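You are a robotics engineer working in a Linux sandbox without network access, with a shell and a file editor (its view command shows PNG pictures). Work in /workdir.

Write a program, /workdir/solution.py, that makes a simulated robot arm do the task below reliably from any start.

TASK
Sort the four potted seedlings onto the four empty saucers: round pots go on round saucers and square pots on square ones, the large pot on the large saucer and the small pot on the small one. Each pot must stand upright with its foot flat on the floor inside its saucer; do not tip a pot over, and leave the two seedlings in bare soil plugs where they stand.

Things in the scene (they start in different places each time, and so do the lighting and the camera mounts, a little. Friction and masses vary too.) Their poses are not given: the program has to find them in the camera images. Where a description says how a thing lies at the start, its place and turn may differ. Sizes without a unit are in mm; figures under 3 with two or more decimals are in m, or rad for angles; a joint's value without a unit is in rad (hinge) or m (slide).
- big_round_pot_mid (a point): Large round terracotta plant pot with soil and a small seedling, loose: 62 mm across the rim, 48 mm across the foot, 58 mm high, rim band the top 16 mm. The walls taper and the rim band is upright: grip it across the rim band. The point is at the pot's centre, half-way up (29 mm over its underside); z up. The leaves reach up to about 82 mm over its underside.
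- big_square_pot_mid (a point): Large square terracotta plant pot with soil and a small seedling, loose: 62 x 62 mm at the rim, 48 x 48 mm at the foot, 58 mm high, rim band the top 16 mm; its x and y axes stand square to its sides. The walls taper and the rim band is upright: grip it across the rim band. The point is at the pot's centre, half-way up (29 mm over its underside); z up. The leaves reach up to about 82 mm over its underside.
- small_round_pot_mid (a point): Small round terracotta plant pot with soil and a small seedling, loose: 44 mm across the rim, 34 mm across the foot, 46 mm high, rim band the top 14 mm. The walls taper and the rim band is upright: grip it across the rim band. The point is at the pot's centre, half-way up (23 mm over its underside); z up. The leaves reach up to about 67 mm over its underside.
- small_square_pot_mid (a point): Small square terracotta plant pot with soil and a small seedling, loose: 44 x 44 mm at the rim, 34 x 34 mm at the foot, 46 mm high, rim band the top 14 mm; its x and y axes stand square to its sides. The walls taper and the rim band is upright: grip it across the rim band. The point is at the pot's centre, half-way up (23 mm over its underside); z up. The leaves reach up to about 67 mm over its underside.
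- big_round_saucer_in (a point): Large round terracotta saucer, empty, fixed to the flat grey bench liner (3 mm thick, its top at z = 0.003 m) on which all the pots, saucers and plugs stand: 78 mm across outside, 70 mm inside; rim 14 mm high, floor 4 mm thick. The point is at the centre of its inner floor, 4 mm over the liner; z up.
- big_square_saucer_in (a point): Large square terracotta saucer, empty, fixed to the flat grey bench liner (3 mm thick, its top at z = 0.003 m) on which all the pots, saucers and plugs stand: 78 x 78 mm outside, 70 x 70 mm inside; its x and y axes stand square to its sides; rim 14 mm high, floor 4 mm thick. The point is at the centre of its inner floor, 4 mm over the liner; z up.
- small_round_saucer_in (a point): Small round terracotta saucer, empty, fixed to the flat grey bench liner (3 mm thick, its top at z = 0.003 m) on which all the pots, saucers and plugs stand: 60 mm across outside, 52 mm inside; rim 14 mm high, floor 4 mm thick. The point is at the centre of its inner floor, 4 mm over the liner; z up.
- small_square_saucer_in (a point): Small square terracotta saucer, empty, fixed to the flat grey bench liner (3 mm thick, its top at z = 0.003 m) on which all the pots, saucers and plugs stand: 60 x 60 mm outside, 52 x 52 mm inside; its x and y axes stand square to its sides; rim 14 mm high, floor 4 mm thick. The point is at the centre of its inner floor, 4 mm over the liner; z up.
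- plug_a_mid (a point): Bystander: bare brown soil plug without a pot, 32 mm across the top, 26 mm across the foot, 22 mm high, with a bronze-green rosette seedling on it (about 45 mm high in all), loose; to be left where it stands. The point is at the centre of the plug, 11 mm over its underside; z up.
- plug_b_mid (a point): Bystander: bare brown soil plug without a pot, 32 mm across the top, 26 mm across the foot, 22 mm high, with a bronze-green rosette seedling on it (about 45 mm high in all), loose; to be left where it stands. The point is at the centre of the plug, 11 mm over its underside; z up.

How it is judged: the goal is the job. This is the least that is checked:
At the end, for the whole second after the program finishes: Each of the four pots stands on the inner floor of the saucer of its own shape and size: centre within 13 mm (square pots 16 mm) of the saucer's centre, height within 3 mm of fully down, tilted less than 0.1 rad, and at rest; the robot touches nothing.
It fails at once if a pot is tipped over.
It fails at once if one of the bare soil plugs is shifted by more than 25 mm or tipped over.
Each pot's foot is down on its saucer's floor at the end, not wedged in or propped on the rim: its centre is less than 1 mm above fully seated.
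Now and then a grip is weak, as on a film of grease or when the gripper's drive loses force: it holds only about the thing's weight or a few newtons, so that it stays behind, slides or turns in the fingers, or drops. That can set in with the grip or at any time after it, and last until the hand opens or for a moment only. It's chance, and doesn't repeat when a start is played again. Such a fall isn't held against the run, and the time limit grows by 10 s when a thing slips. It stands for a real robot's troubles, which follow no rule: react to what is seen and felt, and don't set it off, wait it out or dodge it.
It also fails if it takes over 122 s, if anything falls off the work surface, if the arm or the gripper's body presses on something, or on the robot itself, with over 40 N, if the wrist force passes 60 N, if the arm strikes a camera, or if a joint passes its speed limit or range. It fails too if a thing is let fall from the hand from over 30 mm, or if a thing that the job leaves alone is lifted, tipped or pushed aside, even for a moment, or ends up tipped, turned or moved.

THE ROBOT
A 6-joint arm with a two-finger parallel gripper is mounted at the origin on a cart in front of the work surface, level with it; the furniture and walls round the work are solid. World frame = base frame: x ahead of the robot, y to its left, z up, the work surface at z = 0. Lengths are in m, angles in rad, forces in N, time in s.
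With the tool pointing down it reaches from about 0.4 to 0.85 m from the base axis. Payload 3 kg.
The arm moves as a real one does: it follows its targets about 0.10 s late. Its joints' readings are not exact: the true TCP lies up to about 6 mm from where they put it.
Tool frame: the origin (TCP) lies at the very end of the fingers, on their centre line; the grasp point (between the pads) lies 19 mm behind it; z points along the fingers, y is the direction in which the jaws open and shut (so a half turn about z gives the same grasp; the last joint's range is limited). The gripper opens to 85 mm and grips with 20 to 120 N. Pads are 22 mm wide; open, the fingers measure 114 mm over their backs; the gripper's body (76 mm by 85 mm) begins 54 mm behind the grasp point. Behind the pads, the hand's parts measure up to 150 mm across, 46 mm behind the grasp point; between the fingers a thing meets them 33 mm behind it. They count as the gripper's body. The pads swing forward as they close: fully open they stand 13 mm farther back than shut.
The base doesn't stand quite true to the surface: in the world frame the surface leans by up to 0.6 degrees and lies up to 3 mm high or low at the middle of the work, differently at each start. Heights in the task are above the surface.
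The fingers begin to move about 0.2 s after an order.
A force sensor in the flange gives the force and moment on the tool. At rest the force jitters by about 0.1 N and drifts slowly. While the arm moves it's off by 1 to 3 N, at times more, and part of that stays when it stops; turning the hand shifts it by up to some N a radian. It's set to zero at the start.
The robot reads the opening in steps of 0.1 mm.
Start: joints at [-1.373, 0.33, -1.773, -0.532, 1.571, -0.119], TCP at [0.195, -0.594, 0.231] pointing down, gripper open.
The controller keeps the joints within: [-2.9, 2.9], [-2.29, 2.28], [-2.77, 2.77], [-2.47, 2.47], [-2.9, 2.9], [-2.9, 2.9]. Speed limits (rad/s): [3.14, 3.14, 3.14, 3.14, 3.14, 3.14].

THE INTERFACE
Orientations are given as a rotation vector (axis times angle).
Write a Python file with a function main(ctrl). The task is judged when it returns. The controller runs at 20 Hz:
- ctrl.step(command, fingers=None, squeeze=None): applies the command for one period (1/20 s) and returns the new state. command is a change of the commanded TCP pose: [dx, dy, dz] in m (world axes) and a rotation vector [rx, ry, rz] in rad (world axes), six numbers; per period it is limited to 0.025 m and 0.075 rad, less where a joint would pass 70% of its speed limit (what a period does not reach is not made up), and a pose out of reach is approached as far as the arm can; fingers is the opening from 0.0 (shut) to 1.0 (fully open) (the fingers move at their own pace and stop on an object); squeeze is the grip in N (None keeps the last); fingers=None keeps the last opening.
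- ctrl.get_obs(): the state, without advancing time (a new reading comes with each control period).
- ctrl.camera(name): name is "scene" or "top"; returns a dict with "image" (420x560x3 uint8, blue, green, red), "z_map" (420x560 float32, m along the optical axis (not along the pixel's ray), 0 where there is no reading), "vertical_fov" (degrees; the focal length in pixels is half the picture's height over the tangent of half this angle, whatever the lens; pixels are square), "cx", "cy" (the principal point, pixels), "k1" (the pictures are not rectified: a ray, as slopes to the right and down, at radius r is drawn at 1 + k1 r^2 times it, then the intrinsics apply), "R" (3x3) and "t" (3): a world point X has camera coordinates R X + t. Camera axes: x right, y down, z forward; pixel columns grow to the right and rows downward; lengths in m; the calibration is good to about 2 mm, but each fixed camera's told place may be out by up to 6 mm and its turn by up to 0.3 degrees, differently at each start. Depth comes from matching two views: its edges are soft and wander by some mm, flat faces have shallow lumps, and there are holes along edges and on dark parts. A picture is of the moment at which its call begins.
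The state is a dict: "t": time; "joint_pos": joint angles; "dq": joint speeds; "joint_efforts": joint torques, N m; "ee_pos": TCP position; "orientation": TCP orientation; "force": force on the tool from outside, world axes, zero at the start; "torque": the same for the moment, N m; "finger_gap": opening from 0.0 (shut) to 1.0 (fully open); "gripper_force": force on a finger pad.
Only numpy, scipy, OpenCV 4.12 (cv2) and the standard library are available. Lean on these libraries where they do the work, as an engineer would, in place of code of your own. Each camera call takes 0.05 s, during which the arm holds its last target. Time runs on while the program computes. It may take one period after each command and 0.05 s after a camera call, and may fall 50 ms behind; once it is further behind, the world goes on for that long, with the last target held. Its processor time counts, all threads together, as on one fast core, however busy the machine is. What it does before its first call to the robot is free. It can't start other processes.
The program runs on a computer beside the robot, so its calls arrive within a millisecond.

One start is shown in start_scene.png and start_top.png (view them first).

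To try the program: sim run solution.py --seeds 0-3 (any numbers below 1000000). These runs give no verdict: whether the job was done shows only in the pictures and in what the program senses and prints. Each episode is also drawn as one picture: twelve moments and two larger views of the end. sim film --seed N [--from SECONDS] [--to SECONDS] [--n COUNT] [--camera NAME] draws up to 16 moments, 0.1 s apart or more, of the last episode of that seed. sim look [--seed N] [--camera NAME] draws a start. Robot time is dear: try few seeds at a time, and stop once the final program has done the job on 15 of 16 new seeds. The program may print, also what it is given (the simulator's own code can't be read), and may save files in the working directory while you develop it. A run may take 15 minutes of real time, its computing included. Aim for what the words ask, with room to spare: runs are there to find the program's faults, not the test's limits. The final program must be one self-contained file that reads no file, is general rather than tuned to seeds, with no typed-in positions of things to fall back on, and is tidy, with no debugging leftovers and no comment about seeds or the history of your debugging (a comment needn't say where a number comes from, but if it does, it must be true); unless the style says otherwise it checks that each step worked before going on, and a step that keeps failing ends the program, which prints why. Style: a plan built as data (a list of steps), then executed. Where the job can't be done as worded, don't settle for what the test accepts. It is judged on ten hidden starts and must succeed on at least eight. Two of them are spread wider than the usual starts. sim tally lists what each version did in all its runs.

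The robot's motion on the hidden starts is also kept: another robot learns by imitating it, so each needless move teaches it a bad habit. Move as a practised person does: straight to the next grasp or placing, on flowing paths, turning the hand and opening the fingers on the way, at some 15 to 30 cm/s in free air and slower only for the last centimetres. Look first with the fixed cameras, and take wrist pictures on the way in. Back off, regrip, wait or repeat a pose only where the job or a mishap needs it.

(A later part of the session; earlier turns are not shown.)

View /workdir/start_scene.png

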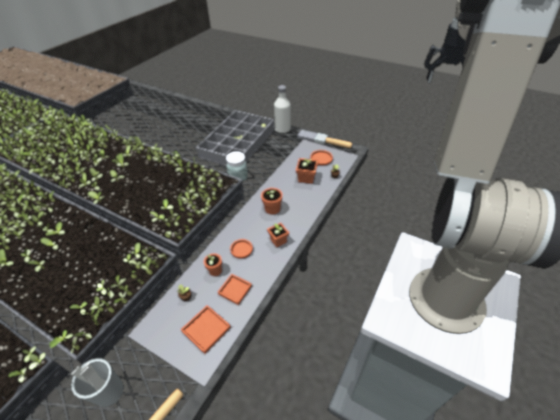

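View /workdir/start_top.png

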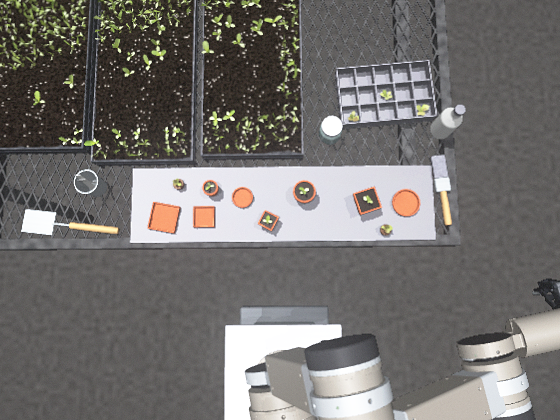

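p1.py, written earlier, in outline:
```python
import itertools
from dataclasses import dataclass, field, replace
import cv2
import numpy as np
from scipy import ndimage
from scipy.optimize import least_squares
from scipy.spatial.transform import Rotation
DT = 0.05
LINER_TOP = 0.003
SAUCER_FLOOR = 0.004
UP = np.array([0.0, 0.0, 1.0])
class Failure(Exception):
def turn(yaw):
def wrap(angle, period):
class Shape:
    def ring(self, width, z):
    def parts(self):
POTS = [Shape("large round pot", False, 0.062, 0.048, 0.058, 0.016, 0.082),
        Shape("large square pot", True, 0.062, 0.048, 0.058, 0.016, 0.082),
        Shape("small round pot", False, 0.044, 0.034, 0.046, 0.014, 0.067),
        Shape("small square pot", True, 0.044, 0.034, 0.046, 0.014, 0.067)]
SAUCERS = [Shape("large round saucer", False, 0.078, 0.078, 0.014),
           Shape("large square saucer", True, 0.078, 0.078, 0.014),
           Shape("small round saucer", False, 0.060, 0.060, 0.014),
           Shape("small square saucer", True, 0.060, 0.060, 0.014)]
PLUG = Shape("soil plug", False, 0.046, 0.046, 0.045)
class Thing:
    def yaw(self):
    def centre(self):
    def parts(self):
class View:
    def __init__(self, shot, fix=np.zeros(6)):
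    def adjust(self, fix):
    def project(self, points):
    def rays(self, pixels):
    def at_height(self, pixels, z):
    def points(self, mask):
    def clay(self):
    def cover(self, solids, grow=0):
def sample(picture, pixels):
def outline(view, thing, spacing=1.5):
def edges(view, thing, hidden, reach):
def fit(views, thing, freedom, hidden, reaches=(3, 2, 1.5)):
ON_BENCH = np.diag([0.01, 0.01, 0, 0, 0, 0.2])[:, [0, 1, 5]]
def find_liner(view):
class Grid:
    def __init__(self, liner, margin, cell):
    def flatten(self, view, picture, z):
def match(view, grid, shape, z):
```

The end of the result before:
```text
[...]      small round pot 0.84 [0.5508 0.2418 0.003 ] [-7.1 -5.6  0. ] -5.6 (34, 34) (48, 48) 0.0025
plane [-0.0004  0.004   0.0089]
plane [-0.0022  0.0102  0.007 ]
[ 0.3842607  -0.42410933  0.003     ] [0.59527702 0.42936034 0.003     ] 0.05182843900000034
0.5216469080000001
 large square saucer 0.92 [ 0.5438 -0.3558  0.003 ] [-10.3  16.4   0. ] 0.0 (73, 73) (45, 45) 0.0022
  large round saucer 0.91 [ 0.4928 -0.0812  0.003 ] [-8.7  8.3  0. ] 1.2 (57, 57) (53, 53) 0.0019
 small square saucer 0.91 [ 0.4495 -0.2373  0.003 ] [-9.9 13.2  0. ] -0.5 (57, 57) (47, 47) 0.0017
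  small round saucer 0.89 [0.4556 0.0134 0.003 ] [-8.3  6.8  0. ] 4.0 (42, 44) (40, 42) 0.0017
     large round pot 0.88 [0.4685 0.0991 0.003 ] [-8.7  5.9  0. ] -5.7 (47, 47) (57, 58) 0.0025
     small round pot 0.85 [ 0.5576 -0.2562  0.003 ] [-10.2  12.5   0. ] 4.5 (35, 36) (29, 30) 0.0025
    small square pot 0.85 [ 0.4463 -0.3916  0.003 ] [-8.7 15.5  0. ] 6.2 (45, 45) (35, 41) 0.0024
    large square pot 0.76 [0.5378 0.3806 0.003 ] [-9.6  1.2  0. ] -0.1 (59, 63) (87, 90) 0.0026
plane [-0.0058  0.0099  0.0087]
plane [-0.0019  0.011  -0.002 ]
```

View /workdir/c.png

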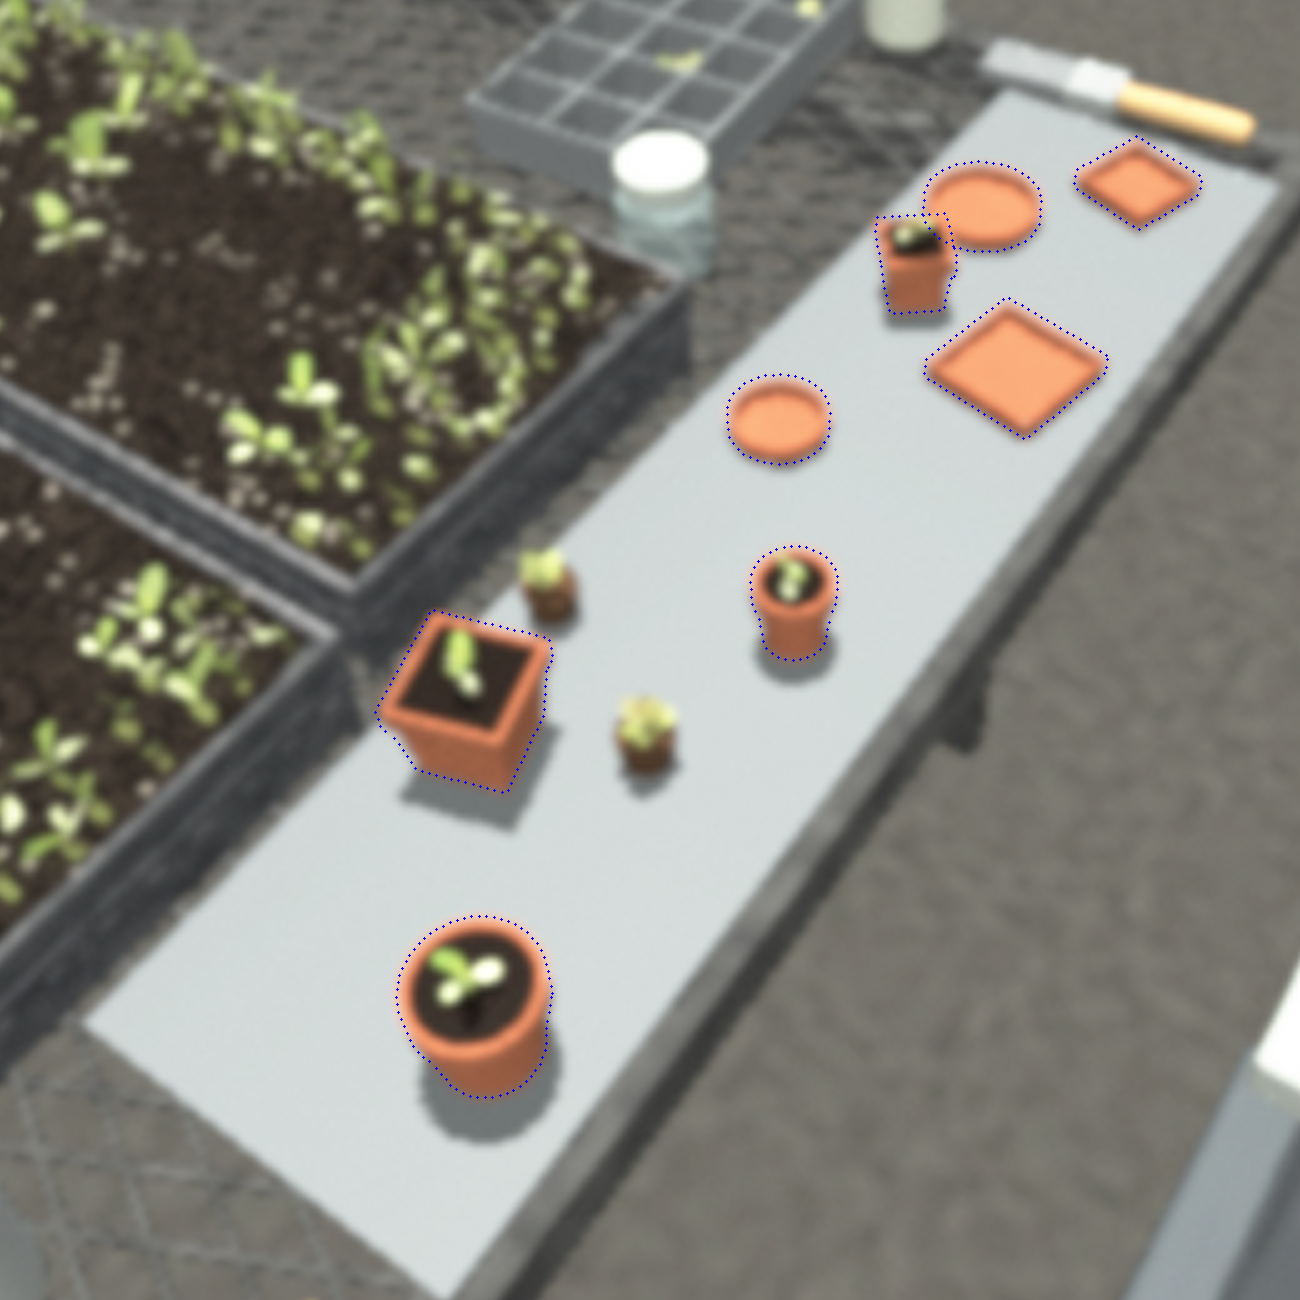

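```bash
cd /workdir; cat > p2.py <<'E'


def register(views, sightings, patches):
    """Reconcile the cameras with each other and with the bench.

    `sightings[k]` holds the things as view k alone places them and `patches[k]` its depth points on the
    liner.  Adjusts the views; returns their corrections, the liner's plane and where the things stand.
    """
    pixels = [v.project(np.array([t.centre for t in seen])) for v, seen in zip(views, sightings)]
    local = [(p - v.eye) @ v.R.T for v, p in zip(views, patches)]
    lift = np.array([t.shape.height / 2 for t in sightings[0]])
    start = np.array([t.pos[:2] for t in sightings[0]])
    middle = patches[0][:, :2].mean(0)
    camera = [0.0025] * 3 + [0.003] * 3 + [0.002]
    spread = np.r_[camera, camera, 0.005, 0.005, 0.002]

    def unpack(x):
        prior = x[:17] * spread
        plane = np.r_[prior[14:16], LINER_TOP + prior[16] - prior[14:16] @ middle]
        xy = start + 0.003 * x[17:].reshape(-1, 2)
        return prior[:14].reshape(2, 7), plane, np.c_[xy, xy @ plane[:2] + plane[2]]

    def misfit(x):
        fixes, plane, feet = unpack(x)
        terms = [x[:17]]
        for view, fix, px, cloud in zip(views, fixes, pixels, local):
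            view.adjust(fix[:6])
            terms.append((view.project(feet + np.outer(lift, UP)) - px).ravel() / 0.2)
            p = (cloud * (1 + fix[6])) @ view.R + view.eye
            terms.append((p[:, 2] - p[:, :2] @ plane[:2] - plane[2]) / 0.002)
        return np.concatenate(terms)

    best = least_squares(misfit, np.zeros(17 + start.size), loss="soft_l1", f_scale=2.0, max_nfev=6, ftol=1e-3).x
    misfit(best)
    fixes, plane, feet = unpack(best)
    return fixes[:, :6], plane, feet


def liner_patches(view, liner, things):
    """Typical depth points of the bare liner, one for each of sixteen tiles."""
    bare = view.cover([liner]) & ~view.cover([p for t in things for p in t.parts()], 3)
    points = view.points(ndimage.binary_erosion(bare, iterations=3))
    low, high = liner[:, :2].min(0), liner[:, :2].max(0)
    tile = np.clip(((points[:, :2] - low) / (high - low) * [2, 8]).astype(int), 0, [1, 7]) @ [8, 1]
    return np.array([np.median(points[tile == k], 0) for k in range(16) if (tile == k).sum() > 50])


def survey(ctrl):
    top, sc = views = [View(ctrl.camera(n)) for n in ("top", "scene")]
    L=find_liner(top);g=Grid(L,.05,.002)
    F=detect(top,g,POTS+SAUCERS)
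    T=[F[s][0] for s in POTS+SAUCERS]
    S=[[fit([v],t,ON_BENCH,[v.cover([p for o in T if o is not t for p in o.parts()],1)],(6,3,2,1.5) if v is sc else (3,2,1.5))[0] for t in T] for v in views]
    fixes,plane,feet=register(views,S,[liner_patches(v,L,T) for v in views])
    print((fixes*1e3).round(1),plane)
    return fixes,plane,[Thing(t.shape,f,t.rot) for t,f in zip(S[0],feet)]
E
cat > ex.py <<'E'
import pickle
def main(ctrl):
    fixes,plane,T=survey(ctrl)
    o=ctrl.get_obs();st={'p':o['ee_pos'].copy(),'R':Rotation.from_rotvec(o['orientation'])}
    log=[];shots=[]
    def down(y): return Rotation.from_matrix(turn(y)@np.diag([1,-1,-1]))
    def step(p,R,**k):
        o=ctrl.step(np.r_[p-st['p'],(R*st['R'].inv()).as_rotvec()],**k);st['p']=p.copy();st['R']=R;o['cmd']=p.copy();log.append(o);return o
    def go(p,y,v=.2,**k):
        p0=st['p'].copy();R0=st['R'];rv=(down(y)*R0.inv()).as_rotvec()
        n=int(max(np.linalg.norm(p-p0)/v,np.linalg.norm(rv)/.8,.4)/DT)+1
        for i in range(1,n+1):
            s=(1-np.cos(np.pi*i/n))/2;step(p0+(p-p0)*s,Rotation.from_rotvec(rv*s)*R0,**k)
    def wait(n,**k):
        for i in range(n):step(st['p'],st['R'],**k)
    def snap(tag):
        wait(4);shots.append((tag,ctrl.get_obs(),ctrl.camera('scene'),ctrl.camera('top')))
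    for i in (3,2,1,0):
        p,s=T[i],T[i+4]
        y=wrap(p.yaw,np.pi/2) if p.shape.square else (0 if i else -1.2)
        y2=wrap(s.yaw,np.pi/2) if p.shape.square else (-1.2 if i else 0)
        h=p.shape.height-.02
        go(np.r_[p.pos[:2],.14],y,fingers=1.);go(p.pos+UP*(h+.035),y);snap('over')
        go(p.pos+UP*h,y,.08);wait(20,fingers=0.,squeeze=40);snap('grip')
        go(p.pos+UP*(h+.04),y,.1);snap('lift')
        go(p.pos+UP*(h+.1),y,.1);go(s.pos+UP*(h+.1),y2);go(s.pos+UP*(h+.05),y2);snap('hover')
        go(s.pos+UP*(h+.014),y2,.08);wait(3);f0=log[-1]['force'][2]
        for k in range(30):
            o=step(st['p']-UP*.00075,st['R'])
            if o['force'][2]-f0>3:break
        print(p.shape.name,'touch',o['ee_pos'][2]-s.pos[2]-h-.004)
        wait(3);print([round(l['force'][2]-f0,1) for l in log[-9:]],o['finger_gap']*85,o['gripper_force'],o['joint_pos'],y2)
        snap('down');wait(14,fingers=1.);go(np.r_[s.pos[:2],.14],y2)
    go(np.array([.35,-.45,.2]),y2);snap('end')
    pickle.dump((fixes,plane,T and [(t.pos,t.rot) for t in T],log,shots),open('/workdir/ex.pkl','wb'))
E
cat p1.py p2.py ex.py > e1.py; sim run e1.py --seeds 1
```

```text
seed 1: stopped at 49.70 s: the program stopped with an error, or used up its computing time (49.7 s, 0.25 s of it while the program computed)
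  peaks (forces smoothed over 0.04 s; joint_speed as a share of its limit): {'wrist_N': 30.27, 'joint_speed': 0.43}
  printed:
    Traceback (most recent call last):
      File "/workdir/e1.py", line 372, in main
        pickle.dump((fixes,plane,T and [(t.pos,t.rot) for t in T],log,shots),open('/workdir/ex.pkl','wb'))
        ~~~~~~~~~~~^^^^^^^^^^^^^^^^^^^^^^^^^^^^^^^^^^^^^^^^^^^^^^^^^^^^^^^^^^^^^^^^^^^^^^^^^^^^^^^^^^^^^^^
    OSError: [Errno 27] File too large
    [[ 0.7  0.7 -1.   1.  -1.1 -2.1]
     [ 0.  -0.5  1.6 -3.4  3.6  1.2]] [-0.00297693  0.00366746  0.00470596]
    small square pot touch 0.004433269164403154
    [np.float64(1.6), np.float64(1.4), np.float64(0.8), np.float64(0.2), np.float64(-0.1), np.float64(12.1), np.float64(18.9), np.float64(21.4), np.float64(22.5)] 42.83044496487119 49.72146302461624 [-0.79515901  0.68819141 -2.06988629 -1.18841671  1.57206099 -0.48842556] -0.3069819391779136
    small round pot touch -0.004939070277163931
    [np.float64(2.8), np.float64(3.0), np.float64(2.5), np.float64(2.6), np.float64(2.9), np.float64(19.3), np.float64(23.4), np.float64(27.0), np.float64(28.0)] 42.69906323185012 39.763476848602295 [-0.21357636  0.66567869 -2.22635885 -1.32060067  1.5699199   0.98626997] -1.2
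    large square pot touch 0.002549395584824834
    [np.float64(1.1), np.float64(0.1), np.float64(0.4), np.float64(0.9), np.float64(1.2), np.float64(18.2), np.float64(26.5), np.float64(30.2), np.float64(31.1)] 60.82974238875878 46.13432317972183 [-0.49946087  0.54244542 -2.45948975 -1.43360407  1.57102843 -0.31967268] -0.17996102859361196
    large round pot touch 0.003788572784038078
    [np.float64(-0.7), np.float64(0.1), np.float64(0.1), np.float64(0.4), np.float64(0.1), np.float64(11.0), np.float64(14.9), np.float64(17.6), np.float64(17.8)] 60.1728337236534 44.916207790374756 [-0.60887685  0.68213984 -1.99859639 -1.11133826  1.57116696 -0.6090021 ] 0
seed 1 drawn, picture: /workdir/pics/film_5_1.png
1 run
```

View /workdir/pics/film_5_1.png

```bash
cd /workdir; ls -la ex.pkl; cat > ld.py <<'E'
import pickle,io
f=open('ex.pkl','rb')
u=pickle._Unpickler(f)
try:u.load()
except Exception as e:print(e)
st=u.metastack+[u.stack]
print([[type(x) for x in s][:8] for s in st])
flat=[x for s in st for x in s]
shots=[x for x in flat if isinstance(x,tuple) and len(x)==4 and isinstance(x[0],str)]
print(len(shots),[s[0] for s in shots])
pickle.dump((*flat[:4],shots),open('ex2.pkl','wb'))
E
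python3 ld.py
```

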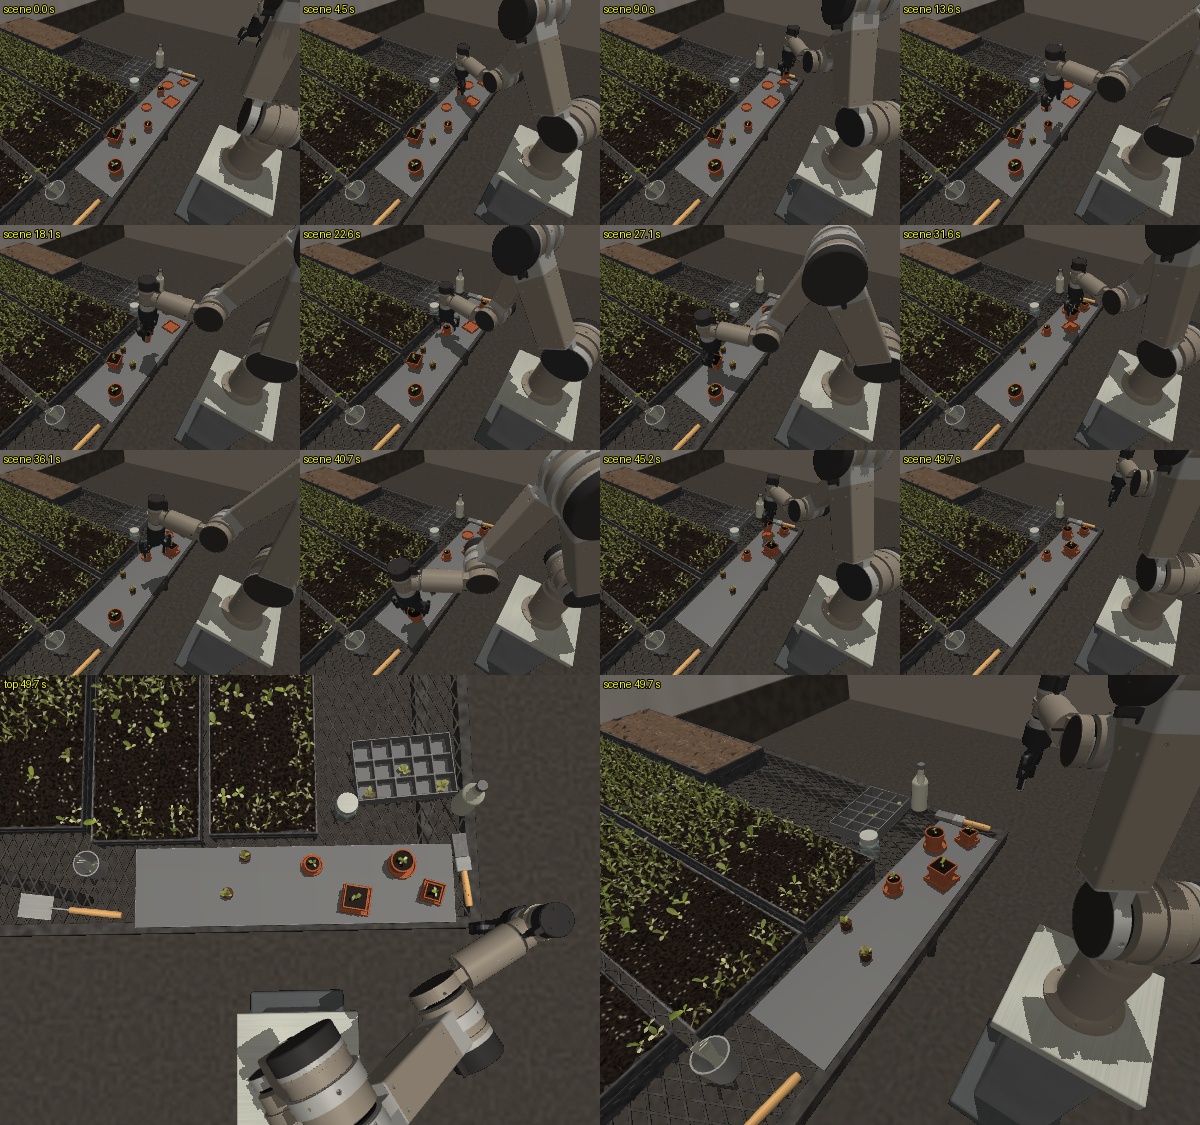

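```text
-rw-r--r-- 1 agent agent 67108864 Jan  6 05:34 ex.pkl

[[], [<class 'numpy.ndarray'>, <class 'numpy.ndarray'>, <class 'list'>, <class 'list'>, <class 'list'>], [<class 'tuple'>, <class 'tuple'>, <class 'tuple'>, <class 'tuple'>, <class 'tuple'>, <class 'tuple'>, <class 'tuple'>, <class 'tuple'>], [<class 'str'>, <class 'dict'>, <class 'dict'>], [<class 'str'>, <class 'numpy.ndarray'>], [<class 'int'>, <class 'tuple'>, <class 'numpy.dtypes.UInt8DType'>, <class 'bool'>, <class 'bytes'>]]
20 ['over', 'grip', 'lift', 'hover', 'down', 'over', 'grip', 'lift', 'hover', 'down', 'over', 'grip', 'lift', 'hover', 'down', 'over', 'grip', 'lift', 'hover', 'down']
```

```bash
cd /workdir; cat > t2.py <<'E'
from p1 import *
import pickle
fixes,plane,T,log,shots=pickle.load(open('ex2.pkl','rb'))
for ci,name in((2,'a'),(3,'b')):
  tiles=[]
  for s in shots:
    v=View(s[ci],fixes[3-ci]);u=v.project(s[1]['ee_pos']).astype(int)
    im=cv2.copyMakeBorder(v.image,50,50,50,50,0)[u[1]+5:u[1]+85,u[0]+10:u[0]+90]
    im=cv2.resize(im,None,fx=4,fy=4,interpolation=cv2.INTER_CUBIC);cv2.putText(im,s[0],(5,20),0,.7,(0,255,255),2);tiles.append(im)
  cv2.imwrite(name+'.png',np.vstack([np.hstack(tiles[i:i+5]) for i in range(0,20,5)]))
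for s in shots:
    l=min(log,key=lambda l:abs(l['t']-s[1]['t']));print(s[0],s[1]['t'],s[1]['ee_pos'].round(4),((s[1]['ee_pos']-l['cmd'])*1e3).round(1),s[1]['force'].round(1),round(s[1]['finger_gap']*85,1),round(s[1]['gripper_force'],1))
for l in log[:150]:print(round(l['t'],2),((l['ee_pos']-l['cmd'])*1e3).round(1),l['ee_pos'][2].round(4),l['force'].round(1),round(l['finger_gap']*85,1),round(l['gripper_force'],1))
E
python3 t2.py
```

View /workdir/a.png

View /workdir/b.png

```text
over 3.7 [ 0.5348 -0.189   0.0661] [ 2.4 -1.5  2.7] [-0.2  9.7 -0.8] 85.0 0.0
grip 5.45 [ 0.5324 -0.1874  0.0289] [-0.1  0.   0.5] [-0.8 10.2 -0.5] 43.8 4.5
lift 6.2 [ 0.5319 -0.1871  0.0672] [-0.6  0.3 -1.2] [-0.9 10.5 -1.5] 42.8 48.2
hover 8.8 [ 0.4608 -0.3627  0.0803] [ 1.7 -0.8  2.3] [ 2.4  5.5 -1.1] 42.8 48.2
down 10.35 [ 0.4598 -0.3625  0.0364] [ 0.7 -0.5  1.9] [-2.4 10.8 21.4] 42.8 50.8
over 14.6 [0.4481 0.0819 0.0671] [ 2.8 -0.   2.5] [ 3.   7.7 -0.1] 85.0 0.0
grip 16.35 [0.4451 0.0817 0.0303] [-0.2 -0.3  0.6] [ 1.6  7.  -1. ] 43.1 14.9
lift 17.1 [0.4442 0.0817 0.0684] [-1.  -0.3 -1.3] [ 2.1  7.1 -1.2] 43.1 14.9
hover 19.95 [ 0.5393 -0.0406  0.0812] [2.  0.  2.3] [ 0.8  0.5 -0.7] 43.1 14.9
down 22.1 [ 0.5374 -0.041   0.0279] [ 0.1 -0.3  1.4] [-7.8  3.9 27.4] 42.6 38.9
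over 26.05 [0.5416 0.2236 0.0791] [ 2.1 -0.7  2.2] [2.8 7.5 0.4] 85.0 0.0
grip 27.8 [0.54   0.2244 0.0429] [0.5 0.1 1. ] [1.8 8.2 3.1] 60.8 44.8
lift 28.55 [0.5363 0.2234 0.0786] [-3.2 -0.9 -3.3] [ 1.2  7.5 -3.2] 60.8 44.1
hover 31.9 [ 0.4432 -0.1573  0.0933] [ 1.4 -1.   2.5] [ 2.1  5.9 -2.6] 60.8 44.1
down 33.65 [ 0.443  -0.1571  0.0473] [ 1.2 -0.8  2.2] [-6.6 11.2 28.9] 60.8 47.7
over 38.1 [0.434  0.3428 0.0796] [1.7 0.3 1.9] [0.9 0.6 0.3] 85.0 0.0
grip 39.85 [0.4326 0.343  0.0438] [0.3 0.5 1.1] [-1.3 -0.3 10.1] 60.3 41.4
lift 40.6 [0.4297 0.3409 0.0797] [-2.6 -1.6 -2.9] [ 0.4  0.4 -2.6] 60.2 43.7
hover 45.15 [ 0.5359 -0.2834  0.0919] [ 1.  -1.2  1.8] [ 1.8  6.5 -1.3] 60.2 43.7
down 46.8 [ 0.5358 -0.2829  0.0477] [ 0.9 -0.7  1.9] [-2.6 10.3 16.8] 60.2 45.5
0.4 [-0.3 -0.3  0.1] 0.2307 [ 0.3  0.  -0.1] 85.0 0.0
0.45 [-1.1 -1.4  0.3] 0.2307 [-0.   0.   0.4] 85.0 0.0
0.5 [-2.6 -3.1  0.7] 0.2307 [ 0.2 -0.1  0.3] 85.0 0.0
0.55 [-4.5 -4.9  1.2] 0.2307 [-0.6 -0.4  1. ] 85.0 0.0
0.6 [-5.9 -5.9  1.1] 0.23 [ 0.1 -0.1 -0.6] 85.0 0.0
0.65 [-6.8 -7.1  1.5] 0.2295 [ 0.1  0.6 -0.6] 85.0 0.0
0.7 [-7.5 -8.2  1.9] 0.2289 [-0.2 -0.4 -1.4] 85.0 0.0
0.75 [-8.2 -9.2  2.2] 0.2281 [ 0.   1.1 -2. ] 85.0 0.0
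0.8 [ -8.8 -10.2   2.5] 0.2272 [-0.3 -0.5  0.1] 85.0 0.0
0.85 [ -9.4 -11.1   2.8] 0.2261 [-0.3 -0.5  0.2] 85.0 0.0
0.9 [-10.2 -12.2   3.1] 0.2248 [0.5 1.1 0.5] 85.0 0.0
0.95 [-11.  -13.2   3.3] 0.2234 [0.5 1.  0.1] 85.0 0.0
1.0 [-11.8 -14.2   3.6] 0.2219 [ 0.3 -0.1  1.7] 85.0 0.0
1.05 [-12.5 -15.2   3.8] 0.2203 [-0.3  0.1  1.1] 85.0 0.0
1.1 [-13.3 -16.2   4. ] 0.2185 [-0.3  0.8 -0.4] 85.0 0.0
1.15 [-14.  -17.    4.2] 0.2167 [-0.4  0.5 -2.1] 85.0 0.0
1.2 [-14.6 -17.9   4.4] 0.2147 [ 1.1  1.4 -0.4] 85.0 0.0
1.25 [-15.3 -18.6   4.6] 0.2126 [1.5 1.5 0.7] 85.0 0.0
1.3 [-15.8 -19.4   4.7] 0.2105 [0.7 2.  2.5] 85.0 0.0
1.35 [-16.3 -20.    4.9] 0.2082 [1.2 2.  0.6] 85.0 0.0
1.4 [-16.8 -20.6   5. ] 0.2059 [ 2.8  2.5 -0.5] 85.0 0.0
1.45 [-17.2 -21.1   5.1] 0.2035 [ 3.7  4.  -0.8] 85.0 0.0
1.5 [-17.5 -21.5   5.3] 0.2011 [ 1.8  2.9 -0.6] 85.0 0.0
1.55 [-17.8 -21.9   5.3] 0.1986 [1.9 4.5 0.2] 85.0 0.0
1.6 [-18.  -22.2   5.4] 0.196 [ 1.1  5.6 -1.6] 85.0 0.0
1.65 [-18.2 -22.5   5.5] 0.1935 [ 1.1  5.9 -0.6] 85.0 0.0
1.7 [-18.3 -22.6   5.5] 0.1909 [ 0.9  3.3 -0.6] 85.0 0.0
1.75 [-18.3 -22.7   5.5] 0.1883 [ 1.5  5.  -1.2] 85.0 0.0
1.8 [-18.3 -22.7   6. ] 0.1861 [0.9 6.3 1.2] 85.0 0.0
1.85 [-18.1 -22.8   7. ] 0.1845 [3.2 6.2 2.9] 85.0 0.0
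1.9 [-17.8 -22.9   8.6] 0.1835 [2.9 6.2 1.7] 85.0 0.0
1.95 [-17.4 -22.9   9.7] 0.1821 [ 3.8  7.1 -0.6] 85.0 0.0
2.0 [-17.1 -22.6  10. ] 0.1798 [ 2.2  6.7 -0.4] 85.0 0.0
2.05 [-16.7 -22.3  10. ] 0.1774 [2.1 6.9 0.2] 85.0 0.0
2.1 [-16.3 -21.8  10. ] 0.175 [ 1.9  7.4 -0.1] 85.0 0.0
2.15 [-15.9 -21.3   9.9] 0.1726 [ 2.2  9.5 -0.7] 85.0 0.0
2.2 [-15.6 -20.5   9.5] 0.1699 [ 3.3  8.4 -1.4] 85.0 0.0
2.25 [-15.6 -19.3   8.6] 0.1669 [ 3.9  9.  -0.6] 85.0 0.0
2.3 [-16.  -17.8   7.2] 0.1634 [3.  8.6 0.6] 85.0 0.0
2.35 [-16.6 -16.1   5.6] 0.1598 [1.6 9.2 0. ] 85.0 0.0
2.4 [-16.3 -15.    5. ] 0.1574 [1.5 7.7 1.3] 85.0 0.0
2.45 [-15.6 -14.2   4.8] 0.1554 [1.1 7.5 0.1] 85.0 0.0
2.5 [-14.9 -13.3   4.7] 0.1536 [ 1.3  9.7 -0.2] 85.0 0.0
2.55 [-14.1 -12.3   4.5] 0.1519 [ 1.   9.6 -0.6] 85.0 0.0
2.6 [-13.2 -11.3   4.3] 0.1503 [-0.  10.1  0.1] 85.0 0.0
2.65 [-12.4 -10.3   4. ] 0.1489 [0.9 9.6 1.2] 85.0 0.0
2.7 [-11.4  -9.2   3.8] 0.1475 [-0.   9.1  0.9] 85.0 0.0
2.75 [-9.9 -8.3  3.6] 0.1463 [0.7 9.1 1.1] 85.0 0.0
2.8 [-8.4 -7.4  3.3] 0.1452 [-0.   9.8  0.9] 85.0 0.0
2.85 [-7.  -6.3  2.8] 0.144 [0.6 9.4 0.5] 85.0 0.0
2.9 [-5.6 -5.2  2.3] 0.143 [-1.1 10.4 -0.3] 85.0 0.0
2.95 [-4.3 -4.   1.9] 0.1422 [-1.4  9.6  0.4] 85.0 0.0
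3.0 [-3.  -2.8  1.4] 0.1415 [-1.   9.5 -0.1] 85.0 0.0
3.05 [-1.8 -1.6  1. ] 0.141 [ 0.3  9.6 -0.1] 85.0 0.0
3.1 [-0.9 -0.8  3. ] 0.1407 [-1.  10.2  0.5] 85.0 0.0
3.15 [-0.2 -0.5  8.5] 0.1396 [-0.2 10.7  1.1] 85.0 0.0
3.2 [ 1.3 -1.1 16.1] 0.137 [ 0.2 10.2  0.8] 85.0 0.0
3.25 [ 3.5 -2.1 23.6] 0.132 [ 1.5 10.6  1.1] 85.0 0.0
3.3 [ 4.4 -2.5 27.5] 0.1226 [-0.8  9.9  1. ] 85.0 0.0
3.35 [ 4.4 -2.6 28. ] 0.1106 [-1.5  8.7  0. ] 85.0 0.0
3.4 [ 4.4 -2.5 25.6] 0.098 [0.  8.9 0.6] 85.0 0.0
3.45 [ 4.2 -2.5 20.6] 0.0863 [-0.3 10.4  0.3] 85.0 0.0
3.5 [ 4.  -2.3 13.6] 0.077 [-0.2 10.5 -2.5] 85.0 0.0
3.55 [ 3.7 -2.2  7.7] 0.0711 [ 0.5 10.8 -1.7] 85.0 0.0
3.6 [ 3.3 -2.   4.7] 0.0681 [ 0.3  9.9 -1.3] 85.0 0.0
3.65 [ 2.8 -1.8  3.3] 0.0668 [-0.3  9.8 -0.7] 85.0 0.0
3.7 [ 2.4 -1.5  2.7] 0.0661 [-0.2  9.7 -0.8] 85.0 0.0
3.85 [ 1.3 -1.   2.7] 0.0651 [-0.1 10.9 -0.5] 85.0 0.0
3.9 [ 1.1 -0.9  5.1] 0.0644 [-0.9 10.5  0.7] 85.0 0.0
3.95 [ 1.  -0.8  7.8] 0.0625 [-0.8  9.7  0.1] 85.0 0.0
4.0 [ 1.  -0.5 10.2] 0.0591 [-0.7 10.5  0.1] 85.0 0.0
4.05 [ 0.8 -0.4 11.5] 0.0544 [-0.2 10.8  0.8] 85.0 0.0
4.1 [ 0.7 -0.4 11.6] 0.0487 [-0.5 10.3 -0.4] 85.0 0.0
4.15 [ 0.6 -0.3 10.4] 0.0429 [0.1 9.8 0.8] 85.0 0.0
4.2 [ 0.3 -0.2  8. ] 0.0375 [-0.4  8.9 -0.1] 85.0 0.0
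4.25 [-0.  -0.   4.7] 0.0332 [-0.5  9.3 -0.6] 85.0 0.0
4.3 [-0.3  0.1  1.9] 0.0304 [-0.4 10.5 -0.1] 85.0 0.0
4.35 [-0.4  0.2  0.7] 0.0291 [-1.2 10.6  0.1] 85.0 0.0
4.4 [-0.4  0.2  0.3] 0.0287 [-1.1 10.2  0. ] 85.0 0.0
4.45 [-0.3  0.2  0.2] 0.0287 [-1.2 10.  -0.2] 85.0 0.0
4.5 [-0.3  0.1  0.3] 0.0287 [-0.8 10.2  0.3] 79.5 0.0
4.55 [-0.3  0.1  0.3] 0.0287 [-1.1 10.1 -0.3] 72.9 0.0
4.6 [-0.3  0.1  0.3] 0.0287 [-0.7 10.  -0.5] 66.0 0.0
4.65 [-0.3  0.1  0.3] 0.0287 [-0.9  8.9  0.1] 58.7 0.6
4.7 [-0.3  0.1  0.3] 0.0287 [-1.1  9.6 -0.2] 51.4 0.2
4.75 [-0.3  0.1  0.3] 0.0287 [-0.7  9.9  1.2] 43.8 1.0
4.8 [-0.1  0.   0.5] 0.0289 [-0.2 10.6  2.1] 43.1 41.8
4.85 [-0.1  0.   0.5] 0.0289 [-0.2 10.2  1.6] 43.1 41.7
4.9 [-0.1  0.   0.5] 0.0289 [-0.6 10.1  2. ] 43.1 41.7
4.95 [-0.1  0.   0.5] 0.0289 [-0.1  9.7  1.1] 43.1 41.7
5.0 [-0.1  0.   0.5] 0.0289 [-0.9  9.8 -0.8] 43.2 32.2
5.05 [-0.1  0.   0.5] 0.0289 [-0.6 10.2 -0.3] 43.6 7.3
5.1 [-0.1  0.   0.5] 0.0289 [-0.6 10.6 -0.9] 43.8 4.9
5.15 [-0.1  0.   0.5] 0.0289 [-0.6 10.3 -0.1] 43.8 4.5
5.2 [-0.1  0.   0.5] 0.0289 [-0.6 10.4 -0.5] 43.8 4.5
5.25 [-0.1  0.   0.5] 0.0289 [-0.8 10.2 -0.5] 43.8 4.5
5.3 [-0.1  0.   0.5] 0.0289 [-0.5 10.2 -0.4] 43.8 4.5
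5.35 [-0.1  0.   0.5] 0.0289 [-0.6 10.3 -0.6] 43.8 4.5
5.4 [-0.1  0.   0.5] 0.0289 [-0.6 10.1 -0.3] 43.8 4.5
5.45 [-0.1  0.   0.5] 0.0289 [-0.8 10.2 -0.5] 43.8 4.5
5.6 [-0.1  0.  -0.7] 0.0289 [-0.8 10.4 -0.3] 43.8 4.5
5.65 [-0.1  0.  -4.2] 0.0289 [-0.8 10.3 -0.5] 43.8 4.5
5.7 [-0.4  0.2 -9.2] 0.0293 [-0.4  9.7 -1.5] 43.8 4.3
5.75 [ -0.7   0.3 -12.9] 0.0321 [ 0.5 10.9 -4. ] 42.8 46.3
5.8 [ -0.5   0.3 -14.4] 0.0375 [ 0.2  9.7 -2.5] 42.8 48.1
5.85 [ -0.2   0.1 -14.5] 0.044 [-0.5  9.5 -1.8] 42.8 48.1
5.9 [ -0.2   0.1 -13.2] 0.0505 [-1.1 10.9 -1.4] 42.8 48.1
5.95 [ -0.3   0.1 -10.8] 0.0564 [-1.4 10.3 -1.7] 42.8 48.1
6.0 [-0.5  0.2 -7.4] 0.0611 [-1.7  8.7 -0.3] 42.8 48.1
6.05 [-0.6  0.3 -4.2] 0.0642 [ 0.6  9.5 -0.2] 42.8 48.1
6.1 [-0.6  0.3 -2.5] 0.066 [-0.2 10.4 -1. ] 42.8 48.1
6.15 [-0.6  0.3 -1.6] 0.0668 [-0.4 10.3 -1.6] 42.8 48.1
6.2 [-0.6  0.3 -1.2] 0.0672 [-0.9 10.5 -1.5] 42.8 48.2
6.35 [-0.5  0.3 -1.5] 0.068 [-1.3  9.9 -2.4] 42.8 48.2
6.4 [-0.5  0.3 -3.9] 0.0686 [-1.2 10.4 -1.7] 42.8 48.2
6.45 [-0.8  0.4 -7. ] 0.0702 [ 0.  10.1 -2.5] 42.8 48.2
6.5 [-0.6  0.3 -9.8] 0.0736 [ 0.4  9.2 -2.6] 42.8 48.2
6.55 [ -0.4   0.2 -11.9] 0.0788 [ 0.2 11.6 -1.6] 42.8 48.2
6.6 [ -0.2   0.1 -13.3] 0.0851 [ 0.  10.1 -2.6] 42.8 48.2
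6.65 [ -0.1   0.1 -14. ] 0.0922 [-0.2  9.8 -1.5] 42.8 48.2
6.7 [ -0.    0.  -13.6] 0.0998 [-2.1  7.8 -0.8] 42.8 48.1
6.75 [  0.   -0.  -12.4] 0.1073 [ 0.2  9.7 -1. ] 42.8 48.1
6.8 [  0.1  -0.  -10.2] 0.1142 [-0.1 10.7 -2.6] 42.8 48.1
6.85 [ 0.1 -0.1 -7.3] 0.1201 [-0.3 10.8 -1.7] 42.8 48.2
6.9 [ 0.2 -0.1 -3.9] 0.1246 [-0.   9.8 -1.5] 42.8 48.2
6.95 [ 0.5  0.6 -1.2] 0.1273 [-0.4 10.5 -0.3] 42.8 48.2
7.0 [1.3 2.7 0. ] 0.1284 [ 0.7 10.  -0.6] 42.8 48.2
7.05 [2.6 6.1 0.3] 0.1288 [ 1.   9.5 -1.8] 42.8 48.2
7.1 [4.2 9.8 0.5] 0.1289 [-0.2 11.  -1. ] 42.8 48.2
7.15 [ 5.5 12.2  0.7] 0.1291 [ 0.2 12.4 -1.2] 42.8 48.2
7.2 [ 6.6 14.2  0.9] 0.1293 [-0.5 10.6 -1.6] 42.8 48.2
7.25 [ 7.7 16.1  1.1] 0.1295 [-0.1 10.3 -1.8] 42.8 48.2
7.3 [ 8.7 17.8  1.2] 0.1296 [ 0.5  8.9 -2.4] 42.8 48.2
7.35 [ 9.4 19.3  1.3] 0.1296 [-0.8  8.6 -0.9] 42.8 48.2
7.4 [ 9.9 20.7  1.3] 0.1296 [ 1.2  9.1 -1.1] 42.8 48.2
7.45 [10.1 21.8  1.3] 0.1296 [2.  9.8 0.7] 42.8 48.2
7.5 [10.2 22.7  1.5] 0.1298 [ 1.3  8.6 -0.4] 42.8 48.2
7.55 [10.8 22.9  2.6] 0.1308 [ 0.9  7.1 -0.9] 42.8 48.2
7.6 [11.  22.8  3.7] 0.1318 [ 1.4  8.7 -2.2] 42.8 48.2
7.65 [11.3 22.3  4.9] 0.1331 [ 1.1  6.4 -0.6] 42.8 48.2
7.7 [11.2 21.6  5.4] 0.1335 [ 1.8  6.5 -0.2] 42.8 48.2
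7.75 [10.9 20.7  5.5] 0.1337 [1.6 5.2 0.8] 42.8 48.2
7.8 [10.4 19.5  5.6] 0.1337 [0.9 6.3 1. ] 42.8 48.2
7.85 [ 9.8 18.   5.6] 0.1337 [ 1.1  7.8 -1.1] 42.8 48.2
7.9 [ 9.1 16.2  5.7] 0.1337 [ 1.7  6.4 -0.7] 42.8 48.2
7.95 [ 8.2 14.2  5.7] 0.1337 [4.2 5.9 0.2] 42.8 48.2
8.0 [ 7.3 12.   5.7] 0.1337 [ 1.7  6.3 -0.6] 42.8 48.2
8.05 [6.3 9.7 5.7] 0.1337 [ 0.9  6.7 -2. ] 42.8 48.2
8.1 [5.3 7.3 5.7] 0.1337 [ 1.8  5.1 -0.5] 42.8 48.2
8.15 [4.2 4.7 5.5] 0.1335 [ 3.   5.2 -0.4] 42.8 48.2
```

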